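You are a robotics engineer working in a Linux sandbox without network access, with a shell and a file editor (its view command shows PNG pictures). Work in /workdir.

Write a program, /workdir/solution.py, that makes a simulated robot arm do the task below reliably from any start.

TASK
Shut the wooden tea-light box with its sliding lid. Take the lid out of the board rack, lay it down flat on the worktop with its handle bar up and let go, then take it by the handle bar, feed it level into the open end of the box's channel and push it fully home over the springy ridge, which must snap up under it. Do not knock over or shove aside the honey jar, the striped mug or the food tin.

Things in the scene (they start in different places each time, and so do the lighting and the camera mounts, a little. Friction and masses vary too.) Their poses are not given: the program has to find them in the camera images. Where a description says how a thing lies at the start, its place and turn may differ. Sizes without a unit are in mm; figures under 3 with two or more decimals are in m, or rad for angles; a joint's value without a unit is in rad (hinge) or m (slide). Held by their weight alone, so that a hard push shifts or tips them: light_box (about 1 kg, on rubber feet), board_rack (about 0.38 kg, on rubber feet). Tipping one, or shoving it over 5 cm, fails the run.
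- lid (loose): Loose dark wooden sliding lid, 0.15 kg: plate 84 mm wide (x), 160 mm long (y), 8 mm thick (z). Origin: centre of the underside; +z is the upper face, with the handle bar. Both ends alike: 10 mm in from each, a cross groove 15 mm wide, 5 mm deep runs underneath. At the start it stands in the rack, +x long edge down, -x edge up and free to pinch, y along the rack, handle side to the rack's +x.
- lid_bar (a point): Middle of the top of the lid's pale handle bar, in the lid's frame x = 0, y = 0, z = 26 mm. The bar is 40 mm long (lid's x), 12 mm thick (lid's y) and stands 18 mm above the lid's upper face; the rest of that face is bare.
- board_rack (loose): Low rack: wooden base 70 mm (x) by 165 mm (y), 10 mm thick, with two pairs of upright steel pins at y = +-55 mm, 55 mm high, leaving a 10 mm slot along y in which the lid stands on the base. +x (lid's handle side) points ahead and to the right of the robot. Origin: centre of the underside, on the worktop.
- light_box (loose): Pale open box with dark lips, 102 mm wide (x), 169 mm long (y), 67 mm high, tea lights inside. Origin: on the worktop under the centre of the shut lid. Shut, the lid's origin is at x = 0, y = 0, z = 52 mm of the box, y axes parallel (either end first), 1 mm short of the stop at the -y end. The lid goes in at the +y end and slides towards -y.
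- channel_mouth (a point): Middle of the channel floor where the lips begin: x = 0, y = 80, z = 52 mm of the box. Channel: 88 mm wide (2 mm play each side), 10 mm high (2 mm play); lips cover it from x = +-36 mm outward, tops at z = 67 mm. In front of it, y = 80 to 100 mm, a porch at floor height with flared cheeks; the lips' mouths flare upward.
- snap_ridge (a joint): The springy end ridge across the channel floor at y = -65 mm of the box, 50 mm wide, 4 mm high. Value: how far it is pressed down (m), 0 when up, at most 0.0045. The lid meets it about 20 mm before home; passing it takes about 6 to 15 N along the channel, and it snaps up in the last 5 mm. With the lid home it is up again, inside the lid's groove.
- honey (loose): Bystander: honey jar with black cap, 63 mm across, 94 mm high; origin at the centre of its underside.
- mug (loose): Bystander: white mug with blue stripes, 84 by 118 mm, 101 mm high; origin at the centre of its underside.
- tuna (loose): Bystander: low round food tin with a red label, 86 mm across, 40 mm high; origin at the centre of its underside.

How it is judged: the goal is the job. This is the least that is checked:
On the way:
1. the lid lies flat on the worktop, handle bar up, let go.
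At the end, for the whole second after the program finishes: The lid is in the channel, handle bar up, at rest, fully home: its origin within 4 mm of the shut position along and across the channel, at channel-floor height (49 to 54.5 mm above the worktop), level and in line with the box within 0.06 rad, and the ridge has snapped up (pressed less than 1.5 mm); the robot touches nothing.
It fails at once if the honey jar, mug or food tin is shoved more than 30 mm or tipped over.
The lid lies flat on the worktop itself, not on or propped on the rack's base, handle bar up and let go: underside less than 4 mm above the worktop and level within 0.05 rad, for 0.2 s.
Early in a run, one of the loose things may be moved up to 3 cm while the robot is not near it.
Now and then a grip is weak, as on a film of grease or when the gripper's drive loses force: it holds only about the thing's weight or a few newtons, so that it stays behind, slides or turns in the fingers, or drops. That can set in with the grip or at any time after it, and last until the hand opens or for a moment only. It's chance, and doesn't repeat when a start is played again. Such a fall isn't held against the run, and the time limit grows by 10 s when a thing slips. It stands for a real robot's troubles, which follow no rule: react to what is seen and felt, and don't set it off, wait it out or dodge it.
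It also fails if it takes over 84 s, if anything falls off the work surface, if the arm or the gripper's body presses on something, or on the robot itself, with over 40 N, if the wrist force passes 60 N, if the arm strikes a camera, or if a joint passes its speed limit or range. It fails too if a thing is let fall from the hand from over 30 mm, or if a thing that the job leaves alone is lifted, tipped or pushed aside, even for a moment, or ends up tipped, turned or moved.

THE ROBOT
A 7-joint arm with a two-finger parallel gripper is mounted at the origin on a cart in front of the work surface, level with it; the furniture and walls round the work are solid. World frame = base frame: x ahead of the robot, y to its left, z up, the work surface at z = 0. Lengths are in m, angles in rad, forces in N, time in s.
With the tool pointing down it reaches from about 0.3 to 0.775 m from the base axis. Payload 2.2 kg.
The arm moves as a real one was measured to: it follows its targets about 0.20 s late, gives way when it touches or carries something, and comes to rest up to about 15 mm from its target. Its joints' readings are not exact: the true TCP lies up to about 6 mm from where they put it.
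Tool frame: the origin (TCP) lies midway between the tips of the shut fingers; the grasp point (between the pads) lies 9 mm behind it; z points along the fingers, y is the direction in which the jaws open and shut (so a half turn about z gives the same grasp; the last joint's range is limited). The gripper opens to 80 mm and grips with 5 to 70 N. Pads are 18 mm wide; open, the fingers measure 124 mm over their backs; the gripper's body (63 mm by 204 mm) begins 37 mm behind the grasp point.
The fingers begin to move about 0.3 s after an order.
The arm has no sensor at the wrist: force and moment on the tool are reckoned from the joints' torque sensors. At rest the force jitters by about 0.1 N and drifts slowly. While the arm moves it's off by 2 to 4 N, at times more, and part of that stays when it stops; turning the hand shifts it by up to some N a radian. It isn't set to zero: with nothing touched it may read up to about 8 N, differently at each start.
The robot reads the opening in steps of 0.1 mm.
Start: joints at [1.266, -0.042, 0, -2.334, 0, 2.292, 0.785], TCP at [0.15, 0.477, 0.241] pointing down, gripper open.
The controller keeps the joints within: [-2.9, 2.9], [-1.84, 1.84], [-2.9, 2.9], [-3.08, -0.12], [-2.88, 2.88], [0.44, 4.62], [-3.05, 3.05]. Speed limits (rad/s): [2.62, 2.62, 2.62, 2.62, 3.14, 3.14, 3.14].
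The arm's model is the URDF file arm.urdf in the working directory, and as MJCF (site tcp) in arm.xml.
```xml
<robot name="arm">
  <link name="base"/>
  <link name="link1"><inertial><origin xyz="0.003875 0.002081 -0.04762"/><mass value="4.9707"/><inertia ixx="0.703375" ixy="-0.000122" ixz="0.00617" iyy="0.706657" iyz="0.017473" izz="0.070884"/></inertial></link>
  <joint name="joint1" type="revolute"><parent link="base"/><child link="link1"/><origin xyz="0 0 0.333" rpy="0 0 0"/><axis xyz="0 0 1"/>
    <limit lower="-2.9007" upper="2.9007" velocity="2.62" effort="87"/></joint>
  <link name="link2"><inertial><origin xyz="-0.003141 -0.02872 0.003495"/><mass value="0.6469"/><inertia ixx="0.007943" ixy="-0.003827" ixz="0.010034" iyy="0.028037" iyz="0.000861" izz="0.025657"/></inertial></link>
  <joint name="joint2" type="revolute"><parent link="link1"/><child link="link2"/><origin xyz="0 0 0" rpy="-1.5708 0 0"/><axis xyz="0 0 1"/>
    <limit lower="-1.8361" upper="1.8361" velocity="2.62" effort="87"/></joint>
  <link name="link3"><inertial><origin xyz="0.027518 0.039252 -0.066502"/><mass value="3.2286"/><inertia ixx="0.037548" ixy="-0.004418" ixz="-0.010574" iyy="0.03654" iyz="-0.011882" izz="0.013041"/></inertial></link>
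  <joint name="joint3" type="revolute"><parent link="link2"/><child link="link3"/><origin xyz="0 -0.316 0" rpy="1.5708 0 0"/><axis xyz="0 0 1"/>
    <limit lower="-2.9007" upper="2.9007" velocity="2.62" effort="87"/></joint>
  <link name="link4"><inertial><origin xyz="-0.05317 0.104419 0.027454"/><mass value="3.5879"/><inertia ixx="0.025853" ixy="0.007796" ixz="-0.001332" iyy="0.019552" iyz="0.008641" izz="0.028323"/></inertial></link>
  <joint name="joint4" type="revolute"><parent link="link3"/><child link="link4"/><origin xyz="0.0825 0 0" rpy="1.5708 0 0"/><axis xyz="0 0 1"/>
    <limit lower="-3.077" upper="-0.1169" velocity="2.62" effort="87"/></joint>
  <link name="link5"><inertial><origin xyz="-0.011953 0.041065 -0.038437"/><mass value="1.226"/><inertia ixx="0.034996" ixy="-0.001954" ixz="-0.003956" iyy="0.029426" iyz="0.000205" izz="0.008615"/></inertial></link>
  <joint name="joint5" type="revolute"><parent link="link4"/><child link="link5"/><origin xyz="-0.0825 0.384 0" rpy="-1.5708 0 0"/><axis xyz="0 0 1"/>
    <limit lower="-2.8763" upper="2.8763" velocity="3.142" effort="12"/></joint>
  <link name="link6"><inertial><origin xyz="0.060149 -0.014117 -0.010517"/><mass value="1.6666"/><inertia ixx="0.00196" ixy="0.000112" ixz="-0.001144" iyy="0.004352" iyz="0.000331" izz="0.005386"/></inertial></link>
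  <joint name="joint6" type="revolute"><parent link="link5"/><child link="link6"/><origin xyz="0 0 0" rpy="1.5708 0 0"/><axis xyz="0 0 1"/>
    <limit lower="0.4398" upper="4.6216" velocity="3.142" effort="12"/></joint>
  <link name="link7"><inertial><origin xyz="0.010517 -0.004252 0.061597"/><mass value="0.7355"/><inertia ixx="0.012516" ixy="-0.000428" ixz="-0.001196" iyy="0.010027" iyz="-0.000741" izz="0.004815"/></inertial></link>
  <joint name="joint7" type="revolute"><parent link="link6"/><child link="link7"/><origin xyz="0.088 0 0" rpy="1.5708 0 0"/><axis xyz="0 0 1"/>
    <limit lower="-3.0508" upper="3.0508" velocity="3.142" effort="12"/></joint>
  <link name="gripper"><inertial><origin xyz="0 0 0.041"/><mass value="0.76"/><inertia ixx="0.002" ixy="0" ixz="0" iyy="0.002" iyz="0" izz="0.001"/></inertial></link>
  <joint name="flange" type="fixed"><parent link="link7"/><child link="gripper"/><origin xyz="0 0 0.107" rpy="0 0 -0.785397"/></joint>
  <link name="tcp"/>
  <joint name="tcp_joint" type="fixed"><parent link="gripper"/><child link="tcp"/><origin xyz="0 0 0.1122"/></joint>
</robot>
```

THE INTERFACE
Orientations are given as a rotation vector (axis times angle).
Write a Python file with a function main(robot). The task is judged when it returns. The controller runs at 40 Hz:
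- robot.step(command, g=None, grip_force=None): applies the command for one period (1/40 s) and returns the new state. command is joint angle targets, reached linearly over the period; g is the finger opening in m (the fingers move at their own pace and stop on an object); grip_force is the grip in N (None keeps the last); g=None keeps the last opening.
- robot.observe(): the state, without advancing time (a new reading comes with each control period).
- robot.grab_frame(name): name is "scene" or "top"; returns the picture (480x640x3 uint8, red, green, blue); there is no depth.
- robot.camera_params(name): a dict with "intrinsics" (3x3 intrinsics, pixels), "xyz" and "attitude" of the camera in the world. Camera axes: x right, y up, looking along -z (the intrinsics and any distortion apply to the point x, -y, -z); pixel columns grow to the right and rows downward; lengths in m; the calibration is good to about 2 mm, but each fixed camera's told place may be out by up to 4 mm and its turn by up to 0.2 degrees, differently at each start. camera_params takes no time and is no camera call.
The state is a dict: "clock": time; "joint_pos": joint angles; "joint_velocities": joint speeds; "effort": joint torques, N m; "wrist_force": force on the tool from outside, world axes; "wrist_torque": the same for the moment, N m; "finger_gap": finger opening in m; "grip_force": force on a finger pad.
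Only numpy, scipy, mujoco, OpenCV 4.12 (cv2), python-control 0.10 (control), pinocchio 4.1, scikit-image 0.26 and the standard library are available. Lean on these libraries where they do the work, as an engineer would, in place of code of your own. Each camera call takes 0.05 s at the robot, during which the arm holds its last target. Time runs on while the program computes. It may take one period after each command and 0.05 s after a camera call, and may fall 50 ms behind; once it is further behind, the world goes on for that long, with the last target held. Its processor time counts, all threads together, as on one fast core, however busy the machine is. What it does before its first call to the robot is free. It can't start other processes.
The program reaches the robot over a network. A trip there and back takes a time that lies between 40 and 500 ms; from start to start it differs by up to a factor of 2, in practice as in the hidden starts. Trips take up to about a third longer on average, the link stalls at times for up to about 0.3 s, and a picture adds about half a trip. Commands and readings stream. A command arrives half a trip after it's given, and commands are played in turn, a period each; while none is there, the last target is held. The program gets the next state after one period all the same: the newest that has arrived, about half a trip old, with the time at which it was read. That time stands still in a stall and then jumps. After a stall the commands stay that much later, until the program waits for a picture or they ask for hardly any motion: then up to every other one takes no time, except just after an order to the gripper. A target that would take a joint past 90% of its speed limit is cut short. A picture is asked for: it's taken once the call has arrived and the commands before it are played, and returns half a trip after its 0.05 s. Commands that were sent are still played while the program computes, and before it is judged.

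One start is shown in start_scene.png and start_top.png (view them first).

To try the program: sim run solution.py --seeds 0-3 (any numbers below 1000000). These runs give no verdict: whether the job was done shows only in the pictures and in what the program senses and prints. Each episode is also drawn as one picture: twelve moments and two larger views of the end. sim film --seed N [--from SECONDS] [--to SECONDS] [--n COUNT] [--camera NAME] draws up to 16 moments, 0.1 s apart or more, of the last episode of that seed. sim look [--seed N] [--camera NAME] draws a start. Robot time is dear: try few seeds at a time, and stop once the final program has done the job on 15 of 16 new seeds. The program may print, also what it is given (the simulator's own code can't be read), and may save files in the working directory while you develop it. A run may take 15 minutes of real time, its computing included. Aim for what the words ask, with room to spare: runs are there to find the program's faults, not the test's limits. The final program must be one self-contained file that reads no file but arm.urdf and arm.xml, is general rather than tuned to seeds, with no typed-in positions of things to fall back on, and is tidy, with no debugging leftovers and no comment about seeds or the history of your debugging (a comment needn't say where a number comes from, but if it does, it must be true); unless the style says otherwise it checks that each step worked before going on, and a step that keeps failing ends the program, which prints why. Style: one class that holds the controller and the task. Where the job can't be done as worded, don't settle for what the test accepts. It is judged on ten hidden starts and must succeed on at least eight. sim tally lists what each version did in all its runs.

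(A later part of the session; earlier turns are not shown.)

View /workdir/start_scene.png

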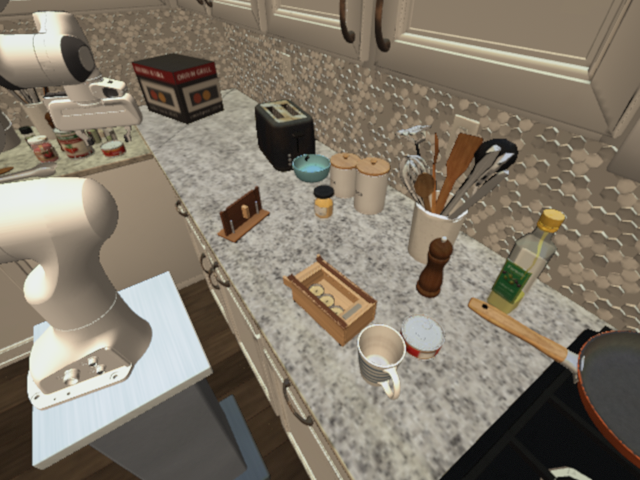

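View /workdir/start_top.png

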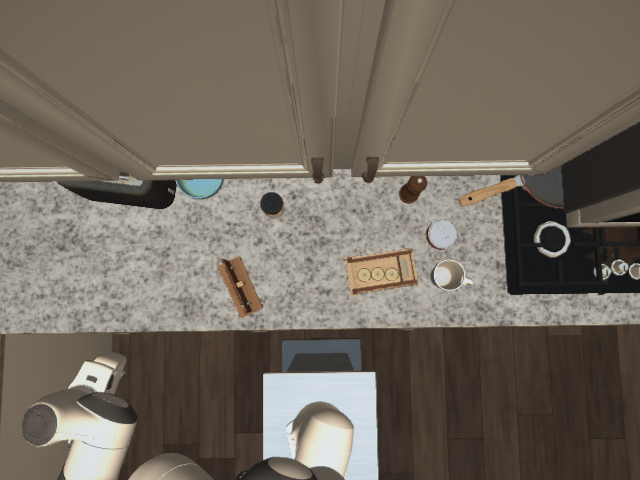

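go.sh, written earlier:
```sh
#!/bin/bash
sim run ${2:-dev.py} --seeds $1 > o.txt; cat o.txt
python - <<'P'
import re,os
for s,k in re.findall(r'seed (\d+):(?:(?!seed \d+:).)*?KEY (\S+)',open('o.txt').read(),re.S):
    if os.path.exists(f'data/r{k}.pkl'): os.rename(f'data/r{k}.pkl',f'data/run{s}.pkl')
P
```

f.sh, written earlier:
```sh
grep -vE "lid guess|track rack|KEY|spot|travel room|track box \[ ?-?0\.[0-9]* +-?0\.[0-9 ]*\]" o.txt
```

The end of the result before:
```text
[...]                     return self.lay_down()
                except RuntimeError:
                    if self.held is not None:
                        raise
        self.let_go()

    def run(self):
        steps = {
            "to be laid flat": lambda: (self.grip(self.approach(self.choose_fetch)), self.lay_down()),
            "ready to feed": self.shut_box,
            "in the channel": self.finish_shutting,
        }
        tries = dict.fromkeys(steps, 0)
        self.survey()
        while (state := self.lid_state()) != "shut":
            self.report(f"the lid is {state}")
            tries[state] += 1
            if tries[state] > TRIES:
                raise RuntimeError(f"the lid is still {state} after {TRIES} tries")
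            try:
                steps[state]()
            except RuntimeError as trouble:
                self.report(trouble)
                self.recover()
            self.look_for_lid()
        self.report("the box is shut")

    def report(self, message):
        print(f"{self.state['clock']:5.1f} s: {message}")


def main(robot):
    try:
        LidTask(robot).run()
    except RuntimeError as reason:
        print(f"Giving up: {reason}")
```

```bash
cd /workdir && wc -l solution.py && sed -n 1,480p solution.py
```

```bash
cd /workdir && sed -n 480,900p solution.py
```

```bash
cd /workdir && sed -n 900,1300p solution.py; cat ed.py; cat dev.py; cat go.sh; cat f.sh
```

```text
1309 solution.py
"""Shut the tea-light box with its sliding lid.

The lid is taken from the rack by its handle bar with the hand tilted, so that
a quarter turn about the jaw axis lays it flat on the worktop.  It is let go,
taken again from above, lined up with the channel by the cameras and pushed
home.  Poses are 4x4 matrices; lengths are in metres unless multiplied by MM.
"""
import itertools
from collections import deque
from types import SimpleNamespace

import cv2
import mujoco
import numpy as np
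from scipy.interpolate import CubicSpline, PchipInterpolator
from scipy.optimize import least_squares
from scipy.spatial.transform import Rotation

MM = 1e-3
DT = 1 / 40
X, Y, Z = np.eye(3)


# ---------------------------------------------------------------- geometry

def pose(position=(0, 0, 0), rotvec=(0, 0, 0)):
    T = np.eye(4)
    T[:3, :3] = cv2.Rodrigues(np.asarray(rotvec, float))[0]
    T[:3, 3] = position
    return T


def inverse(T):
    return np.linalg.inv(T)


def apply(T, points):
    return np.asarray(points) @ T[:3, :3].T + T[:3, 3]


def shifted(T, offset):
    """T moved by an offset given in world axes."""
    return pose(offset) @ T


def rotvec_of(R):
    return Rotation.from_matrix(R).as_rotvec()


def yaw_of(T):
    return np.arctan2(-T[0, 1], T[1, 1])


def wrap(angle, period=2 * np.pi):
    return (angle + period / 2) % period - period / 2


def blend(A, B, u):
    """The pose a share u of the way from A to B."""
    T = A @ pose(rotvec=u * rotvec_of(A[:3, :3].T @ B[:3, :3]))
    T[:3, 3] = A[:3, 3] + u * (B[:3, 3] - A[:3, 3])
    return T


def ease(u):
    u = np.clip(u, 0, 1)
    return u ** 3 * (10 - 15 * u + 6 * u * u)


def cuboid(xs, ys, zs):
    """Lower and upper corner, from three ranges in mm."""
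    return np.sort(np.array([xs, ys, zs], float)).T * MM


def hidden(points, eye, solids):
    """Which points the eye cannot see for the solids, each a (pose, cuboid)."""
    result = np.zeros(len(points), bool)
    for T, corners in solids:
        to_local = inverse(T)
        start = apply(to_local, points)
        ray = apply(to_local, eye) - start + 1e-12
        a, b = (corners[:, None] - start) / ray
        enter, leave = np.minimum(a, b).max(1), np.maximum(a, b).min(1)
        result |= leave > np.maximum(enter, 0) + 1.5 * MM
    return result


def distance(points, T, corners):
    """Signed distance of points from a cuboid at pose T."""
    d = abs(apply(inverse(T), points) - corners.mean(0)) - np.ptp(corners, axis=0) / 2
    return np.linalg.norm(np.maximum(d, 0), axis=-1) + np.minimum(d.max(-1), 0)


def lattice(corners, counts):
    axes = [np.linspace(lo, hi, n) for lo, hi, n in zip(*corners, counts)]
    return np.array(list(itertools.product(*axes)))


def ring(centre, axis, radius):
    """Points on a circle about a coordinate axis, from sizes in mm."""
    angles = np.arange(8)[:, None] * np.pi / 4
    return (centre + radius * (np.cos(angles) * np.roll(axis, 1) + np.sin(angles) * np.roll(axis, 2))) * MM


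# -------------------------------------------------------------- the things

PLATE = cuboid((-42, 42), (-80, 80), (0, 8))
BAR = cuboid((-20, 20), (-6, 6), (8, 26))
LID_HULL = cuboid((-42, 42), (-80, 80), (0, 22))      # in the channel the lid masks the lips' edges
BOX = cuboid((-51, 51), (-89, 80), (0, 67))
BOX_HULL = cuboid((-56, 56), (-89, 106), (0, 73))
RACK_BASE = cuboid((-35, 35), (-82.5, 82.5), (0, 10))
RACK_PINS = [cuboid((-12, 12), (y - 4, y + 4), (0, 65)) for y in (-55, 55)]
BOX_WALLS = [cuboid((-50, 50), (-88, 80), (2, 50)), cuboid((-50, 50), (-89, -81), (50, 64))] + [
    cuboid((side * 35, side * 52), (-89, 90), (50, 68)) for side in (-1, 1)]
HONEY = SimpleNamespace(radius=32 * MM, height=94 * MM)
# From above the mug and the tin look alike, so both count as the taller one.
CUP = SimpleNamespace(radius=50 * MM, height=101 * MM)
LID_IN_RACK = pose((-4 * MM, 0, 52 * MM), Y * np.pi / 2)
LID_SHUT = pose(52 * MM * Z)

# The work place: the wall cupboards with their handles, the arm's own column,
# the worktop's front edge, and the heights allowed for dark and for coloured
# kitchenware at the back.
CUPBOARDS = cuboid((550, 1000), (-1000, 1000), (465, 1200))
COLUMN = cuboid((-160, 120), (-120, 120), (-50, 400))
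WORKTOP_EDGE = 0.27
CLUTTER_HEIGHTS = (0.21, 0.10)

# A look is a list of parts whose outlines show in a picture: the cuboid, the
# feature that changes at the outline, its sign going inwards, and a test on the
# outline's points and the eye that says which of the points count.
BRIGHT, WOODY = 0, 1
LOOKS = {
    "lid": [(PLATE, BRIGHT, -1, None), (cuboid((-20, 20), (-6, 6), (25.9, 26)), BRIGHT, 1, None)],
    "rack": [(cuboid((-35, 35), (-82.5, 82.5), (9.9, 10)), WOODY, 1, None)],
    "box": [
        # Seen steeply, the far lip runs into the shaded wall below it.
        (cuboid((36, 51), (-75, 78), (62, 67)), BRIGHT, -1,
         lambda p, eye: (p[:, 0] < 36.1 * MM) & (-eye[0] > 0.25 * eye[2])),
        (cuboid((-51, -36), (-75, 78), (62, 67)), BRIGHT, -1, lambda p, eye: p[:, 0] > -36.1 * MM),
        (cuboid((-25, 25), (-71, -59), (52, 54)), WOODY, -1, None),     # ridge
        (cuboid((-34, 34), (80, 98), (51.9, 52)), WOODY, 1, lambda p, eye: p[:, 1] > 97.9 * MM),   # porch
        (BOX, WOODY, 1, lambda p, eye: (p[:, 1] < 70 * MM) | (p[:, 2] < 40 * MM) & (p[:, 0] < -50 * MM)),
    ],
}


# ------------------------------------------------------------------ vision

def camera_from(params):
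    """Intrinsics, and the pose of the optical frame (z ahead, y down)."""
    T = pose(params["xyz"], params["attitude"]) @ pose(rotvec=np.pi * X)
    return SimpleNamespace(K=np.array(params["intrinsics"]), T=T, features=None)


def project(K, T, points):
    p = (points - T[:3, 3]) @ T[:3, :3] @ K.T
    return p[..., :2] / p[..., 2:]


def sample(image, pixels):
    pixels = pixels.astype(np.float32)
    return cv2.remap(image, pixels[..., 0], pixels[..., 1], cv2.INTER_LINEAR,
                     borderMode=cv2.BORDER_REPLICATE)


PLAN_CELL = 3 * MM
PLAN_GRID = np.stack(np.meshgrid(np.arange(0.24, 0.76, PLAN_CELL), np.arange(-0.55, 0.66, PLAN_CELL),
                                 [0.0], indexing="ij"), -1)[:, :, 0]


def features_of(picture, camera):
    """Brightness and wood colour in linear light; the worktop's are 1 and 0."""
    picture = cv2.LUT(picture, np.arange(256, dtype=np.float32) ** 2.2)
    worktop = sample(picture, project(camera.K, camera.T, PLAN_GRID[15:130:3, 60:-40:3]))
    balanced = picture / np.median(worktop, axis=(0, 1))
    return cv2.transform(balanced, np.array([[1 / 3, 1 / 3, 1 / 3], [1, 0, -1]]))


def plan_view(camera, height):
    """The camera's features resampled on a level plane."""
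    return sample(camera.features, project(camera.K, camera.T, PLAN_GRID + height * Z))


def find_rectangle(plan, width, length, yaws, inner):
    """Best place of a rectangle that is higher in `plan` than its surround.

    A band `inner` wide inside the outline is compared with one outside it.
    Returns the pose and the contrast.
    """
    x, y = np.mgrid[-42:43, -42:43] * PLAN_CELL
    best = (None, -np.inf)
    for yaw in yaws:
        c, s = np.cos(yaw), np.sin(yaw)
        d = np.maximum(abs(c * x + s * y) - width / 2, abs(c * y - s * x) - length / 2)
        inside, around = (d < 0) & (d > -inner), (d > 0) & (d < 12 * MM)
        kernel = (inside / inside.sum() - around / around.sum()).astype(np.float32)
        response = cv2.filter2D(plan, -1, kernel, borderType=cv2.BORDER_REPLICATE)
        cell = np.unravel_index(response.argmax(), response.shape)
        if response[cell] > best[1]:
            best = (pose(PLAN_GRID[cell], yaw * Z), response[cell])
    return best


def roundness(plan, diameter):
    """For each cell, how well the edges round it follow a circle (up to 1)."""
    gx, gy = (cv2.Sobel(plan, -1, *order, scale=1 / 8) for order in ((0, 1), (1, 0)))
    energy = np.sum(gx * gx + gy * gy, axis=2) + 0.004
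    x, y = np.mgrid[-20:21, -20:21] * PLAN_CELL
    ring = np.exp(-((np.hypot(x, y) - diameter / 2) / PLAN_CELL) ** 2)
    phase = ring / ring.sum() * np.exp(2j * np.arctan2(y, x))
    return (cv2.filter2D(np.sum(gx * gx - gy * gy, axis=2) / energy, -1, phase.real)
            + cv2.filter2D(np.sum(2 * gx * gy, axis=2) / energy, -1, phase.imag))


def peak_of(response):
    cell = np.unravel_index(response.argmax(), response.shape)
    return PLAN_GRID[cell], response[cell]


def outline(corners, eye, spacing=4 * MM):
    """Points on a cuboid's outline as seen from `eye`, with their tangents."""
    facing = np.array([eye < corners[0], eye > corners[1]])
    points, tangents = [], []
    for along in range(3):
        a, b = (along + 1) % 3, (along + 2) % 3
        steps = np.arange(corners[0, along] + spacing / 2, corners[1, along] - spacing / 4, spacing)
        for i, j in itertools.product((0, 1), repeat=2):
            if facing[i, a] != facing[j, b]:
                edge = np.empty((len(steps), 3))
                edge[:, along], edge[:, a], edge[:, b] = steps, corners[i, a], corners[j, b]
                points.append(edge)
                tangents.append(np.tile(np.eye(3)[along], (len(steps), 1)))
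    return np.vstack(points), np.vstack(tangents)


def find_edges(camera, look, T, solids, reach):
    """Search the picture across each visible outline point of a thing at T.

    Returns the points (thing's frame), the pixels found, the outlines' normals
    in the picture, and the steepness of each edge found.
    """
    eye = camera.T[:3, 3]
    own_eye = apply(inverse(T), eye)
    rows = []
    for corners, feature, sign, keep in look:
        points, tangents = outline(corners, own_eye)
        part = np.c_[points, tangents, np.tile([*corners.mean(0), feature, sign], (len(points), 1))]
        rows.append(part[keep(points, own_eye)] if keep else part)
    rows = np.vstack(rows)
    rows = rows[~hidden(apply(T, rows[:, :3]), eye, solids)]
    if not len(rows):
        return np.zeros((0, 3)), np.zeros((0, 2)), np.zeros((0, 2)), np.zeros(0)
    points, index = rows[:, :3], np.arange(len(rows))
    pixels, ahead, centre = (project(camera.K, camera.T, apply(T, p))
                             for p in (points, points + MM * rows[:, 3:6], rows[:, 6:9]))
    along = (ahead - pixels) / np.linalg.norm(ahead - pixels, axis=1, keepdims=True)
    normal = along[:, ::-1] * [1, -1]
    normal *= np.where(np.sum(normal * (centre - pixels), axis=1) < 0, -1, 1)[:, None]

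    offsets = np.arange(-reach - 1, reach + 1.01, 0.5)
    line = pixels[:, None] + offsets[:, None] * normal[:, None]
    profile = sum(sample(camera.features, line + s * along[:, None]) for s in (-0.7, 0, 0.7)) / 3
    profile = profile[index, :, rows[:, 9].astype(int)] * rows[:, 10:]
    slope = profile[:, 2:] - profile[:, :-2]
    # Speckles in the worktop have edges too, but are not as dark as dark wood.
    dark_part = (rows[:, 9:10] == BRIGHT) & (rows[:, 10:] < 0)
    likeness = np.where(dark_part, np.interp(-profile[:, 4:], (0.3, 0.5), (1, 0)), 1)
    strength = slope[:, 1:-1] * likeness * np.where(rows[:, 9:10] == WOODY, 1.7, 1)
    best = np.argmax(strength * (1 - 0.4 * (offsets[2:-2] / reach) ** 2), axis=1)
    peak, offsets = best + 1, offsets[1:-1]
    before, top, after = (slope[index, peak + k] for k in (-1, 0, 1))
    fraction = np.clip(0.5 * (after - before) / np.maximum(2 * top - before - after, 1e-4), -1, 1)
    found = pixels + (offsets[peak] + 0.5 * fraction)[:, None] * normal
    return points, found, normal, strength[index, best]


EDGE_SLOPE = np.array([0.03, 0.12])     # an edge starts to count, and counts fully
EDGE_NOISE = 0.5                        # pixels


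def edge_errors(edges, K, camera_pose, T):
    """Distances of the projected outline from the edges found, and weights."""
    points, found, normal, slope = edges
    error = np.sum((project(K, camera_pose, apply(T, points)) - found) * normal, axis=1)
    return error, np.interp(slope, EDGE_SLOPE, (0, 1))


def robust(error, weight):
    """Residuals whose squares sum to a Cauchy loss."""
    return weight * np.sign(error) * np.sqrt(np.log1p((error / EDGE_NOISE) ** 2))


def fit_pose(cameras, name, guess, spread, solids, reaches=(4, 2.5, 1.5)):
    """Fit a thing's outlines to the pictures, starting from a guess.

    `spread` is the guess's uncertainty in the thing's frame (three shifts,
    three turns).  Returns the pose, the number of outline points that lie on
    an edge, and their share of those that should be visible.
    """
    def moved(x):
        return guess @ pose(*(x * spread).reshape(2, 3))

    def measure(T, reach):
        own = [(T, PLATE), (T, BAR)] if name == "lid" else []
        return [find_edges(c, LOOKS[name], T, solids + own, reach) for c in cameras]

    def errors(T):
        return np.hstack([edge_errors(e, c.K, c.T, T) for e, c in zip(edges, cameras)])

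    def residuals(x):
        error, weight = errors(moved(x))
        return np.r_[robust(error * min(1, 1.5 / reach), weight), x]

    x = np.zeros(6)
    for reach in reaches:
        edges = measure(moved(x), reach)
        x = least_squares(residuals, x, method="lm", ftol=1e-3, max_nfev=8).x
    error, weight = errors(moved(x))
    support = np.sum(weight * (abs(error) < 0.8))
    return moved(x), support, support / max(len(error), 1)


def align_cameras(cameras, poses, solids):
    """Correct the cameras' told poses until both agree on the given things."""
    camera_spread = np.repeat([2.5 * MM, np.radians(0.15)], 3)
    told = [c.T for c in cameras]

    def unpack(x):
        eyes = [T @ pose(*(d * camera_spread).reshape(2, 3)) for T, d in zip(told, x[:12].reshape(2, 6))]
        things = {name: T @ pose((d[0], d[1], 0), d[2] * Z)
                  for (name, T), d in zip(poses.items(), 5 * MM * x[12:].reshape(-1, 3))}
        return eyes, things

    def residuals(x):
        eyes, things = unpack(x)
        fits = [robust(*edge_errors(e, cameras[i].K, eyes[i], things[name])) for (i, name), e in edges.items()]
        return np.concatenate(fits + [x[:12], 0.1 * x[12:]])

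    x = np.zeros(12 + 3 * len(poses))
    things = poses
    for reach in (3, 2, 1.5):
        edges = {(i, name): find_edges(c, LOOKS[name], T, solids, reach)
                 for i, c in enumerate(cameras) for name, T in things.items()}
        x = least_squares(residuals, x, method="lm", ftol=1e-3, max_nfev=8).x
        eyes, things = unpack(x)
        for camera, T in zip(cameras, eyes):
            camera.T = T
    return things

def find_clutter(camera, known):
    """Distance maps of the dark and the coloured kitchenware at the back.

    The known things are left out; the strip behind the cupboards counts as dark.
    """
    bright, woody = cv2.split(cv2.blur(plan_view(camera, 0), (5, 5)))
    x = PLAN_GRID[..., 0]
    back = (x > 0.58) & ~hidden(PLAN_GRID.reshape(-1, 3), camera.T[:3, 3], known).reshape(x.shape)
    maps = []
    for taken in (bright < 0.25) & back | (x > 0.72), (abs(woody) > 0.3) & back:
        taken = cv2.morphologyEx(taken.astype(np.uint8), cv2.MORPH_OPEN, np.ones((7, 7)))
        maps.append(cv2.distanceTransform(1 - taken, cv2.DIST_L2, 5) * PLAN_CELL)
    return maps


def upright(position, shape, margin=0.0):
    """A round thing as a solid."""
    r = shape.radius + margin
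    return pose(position), np.array([[-r, -r, 0], [r, r, shape.height]])


def round_distance(points, position, shape):
    sideways = np.linalg.norm((points - position)[..., :2], axis=-1) - shape.radius
    return prism_distance(sideways, points[..., 2] - shape.height)


def prism_distance(sideways, above):
    return np.hypot(np.maximum(sideways, 0), np.maximum(above, 0)) + np.minimum(np.maximum(sideways, above), 0)


# ----------------------------------------------------------------- the arm

# Servo model, fitted to recorded motions: a joint spring and damper plus a
# Cartesian one at the flange, with dry friction in each joint.
JOINT_STIFFNESS = np.diag([40, 30, 50, 25, 35, 25, 10.0])
JOINT_DAMPING = np.diag([6, 8, 7, 6, 3.8, 2.9, 1.2])
FLANGE_STIFFNESS = np.diag([430, 430, 430, 13, 13, 13.0])
FLANGE_DAMPING = np.diag([41, 41, 41, 1.8, 1.8, 1.8])
FRICTION = np.array([0.75, 1.25, 0.62, 1.0, 0.9, 0.52, 0.35])
HAND_SAG = 2.3          # N of the hand's weight that the arm does not make up for
LID_WEIGHT = 1.5
FLANGE = np.array([0, 0, -0.1122])
LAGS = slice(3, 12)     # periods by which a reading may trail its target

JOINT_LOW = np.array([-2.7, -1.65, -2.7, -2.85, -2.7, 0.9, -2.85])
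JOINT_HIGH = np.array([2.7, 1.65, 2.7, -0.4, 2.7, 4.3, 2.85])
EASY_POSTURE = np.array([0, 0, 0, -2, 0, 2, 0.8])
POSTURE_PULL = np.array([0, 1, 1, 1, 1, 1, 0.2])

# Hulls of the hand (tool frame) and of the arm's links (their own frames).
HAND_BODY = cuboid((-31.5, 31.5), (-102, 102), (-120, -46))
HAND_NECK = cuboid((-45, 45), (-45, 95), (-170, -112))
FINGERS = cuboid((-11, 11), (-36, 36), (-46, 0))
LINKS = {
    "link2": cuboid((-55, 55), (-195, 55), (-55, 130)),
    "link3": cuboid((-55, 138), (-55, 111), (-121, 55)),
    "link4": cuboid((-138, 55), (-55, 124), (-56, 111)),
    "link5": cuboid((-55, 55), (-55, 125), (-260, 50)),
    "link6": cuboid((-48, 132), (-52, 82), (-44, 56)),
}
HAND_FACE = lattice(cuboid((-26, 26), (-102, 102), (-46, -46)), (2, 9, 1))      # the body tapers to this
HAND_POINTS = np.vstack([HAND_FACE, lattice(cuboid((-31.5, 31.5), (-102, 102), (-120, -70)), (2, 7, 3)),
                         lattice(HAND_NECK, (2, 3, 2))])
WRIST_POINTS = {
    "link5": np.vstack([ring((0, 60, 0), Y, 52), ring((0, 125, 0), Y, 48),
                        ring((0, 70, -100), Z, 55), ring((0, 25, -200), Z, 68)]),
    "link6": np.vstack([ring((0, 0, -44), Z, 50), ring((0, 0, 20), Z, 52),
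                        ring((88, 82, 0), Y, 46), ring((88, -50, 0), Y, 48)]),
}
LID_POINTS = lattice(PLATE, (4, 7, 1))

GRIP_FORCE = 60.0
PAD_HALF_WIDTH = 9 * MM
TIP_GAP = 3 * MM        # between the finger tips and the lid's face
CARRY_HEIGHT = 80 * MM  # of the lid's lowest point: above the pins and the box
FEED_START = 184 * MM   # distances of the lid from shut, along the channel
IN_MOUTH = 152 * MM
AT_RIDGE = 23 * MM
PAST_RIDGE = 6 * MM
WIGGLE = 0.02           # turn of the hand to either side while pushing
WIGGLE_PERIODS = 10
TRIES = 4


def bar_grasp(tilt, turn):
    """The hand in the lid's frame, its tips just touching the lid's face.

    The hand leans by `tilt` towards the lid's -x and is turned about its own
    axis by `turn`; without a turn the jaws span the bar's thickness.
    """
    tip = (9 * MM * np.sin(tilt), 0, PLATE[1, 2] + PAD_HALF_WIDTH * abs(np.cos(turn) * np.sin(tilt)))
    return pose(tip, (np.pi - tilt) * Y) @ pose(rotvec=turn * Z)


def feed_pose(travel, swing=0.0):
    """The lid in the box's frame on its way in, `travel` short of shut.

    It enters a little high, under the lips' flares.  A swing about the leading
    end keeps the tail clear of a neighbour, and fades as the lid goes in.
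    """
    height = np.interp(travel, (158 * MM, 172 * MM), (53 * MM, 54.5 * MM))
    turn = np.interp(travel, (110 * MM, FEED_START), (0, swing))
    return pose((0, travel - PLATE[1, 1], height), turn * Z) @ pose(PLATE[1, 1] * Y)


def backed_off(hand, length):
    return hand @ pose(-length * Z)


def retreat(hand):
    """The poses by which the open hand leaves the lid."""
    back = backed_off(hand, 15 * MM)
    return [back, shifted(back, np.clip(0.13 - back[2, 3], 0.015, 0.1) * Z)]


class LidTask:
    """The arm's controller and the task that runs on it.

    A step that goes wrong raises RuntimeError; `run` then looks where the lid
    is and carries on from there.
    """

    def __init__(self, robot):
        self.model = mujoco.MjModel.from_xml_path("arm.xml")
        self.data = mujoco.MjData(self.model)
        self.robot = robot
        self.cameras = {name: camera_from(robot.camera_params(name)) for name in ("top", "scene")}
        self.state = robot.observe()
        self.fresh = True
```

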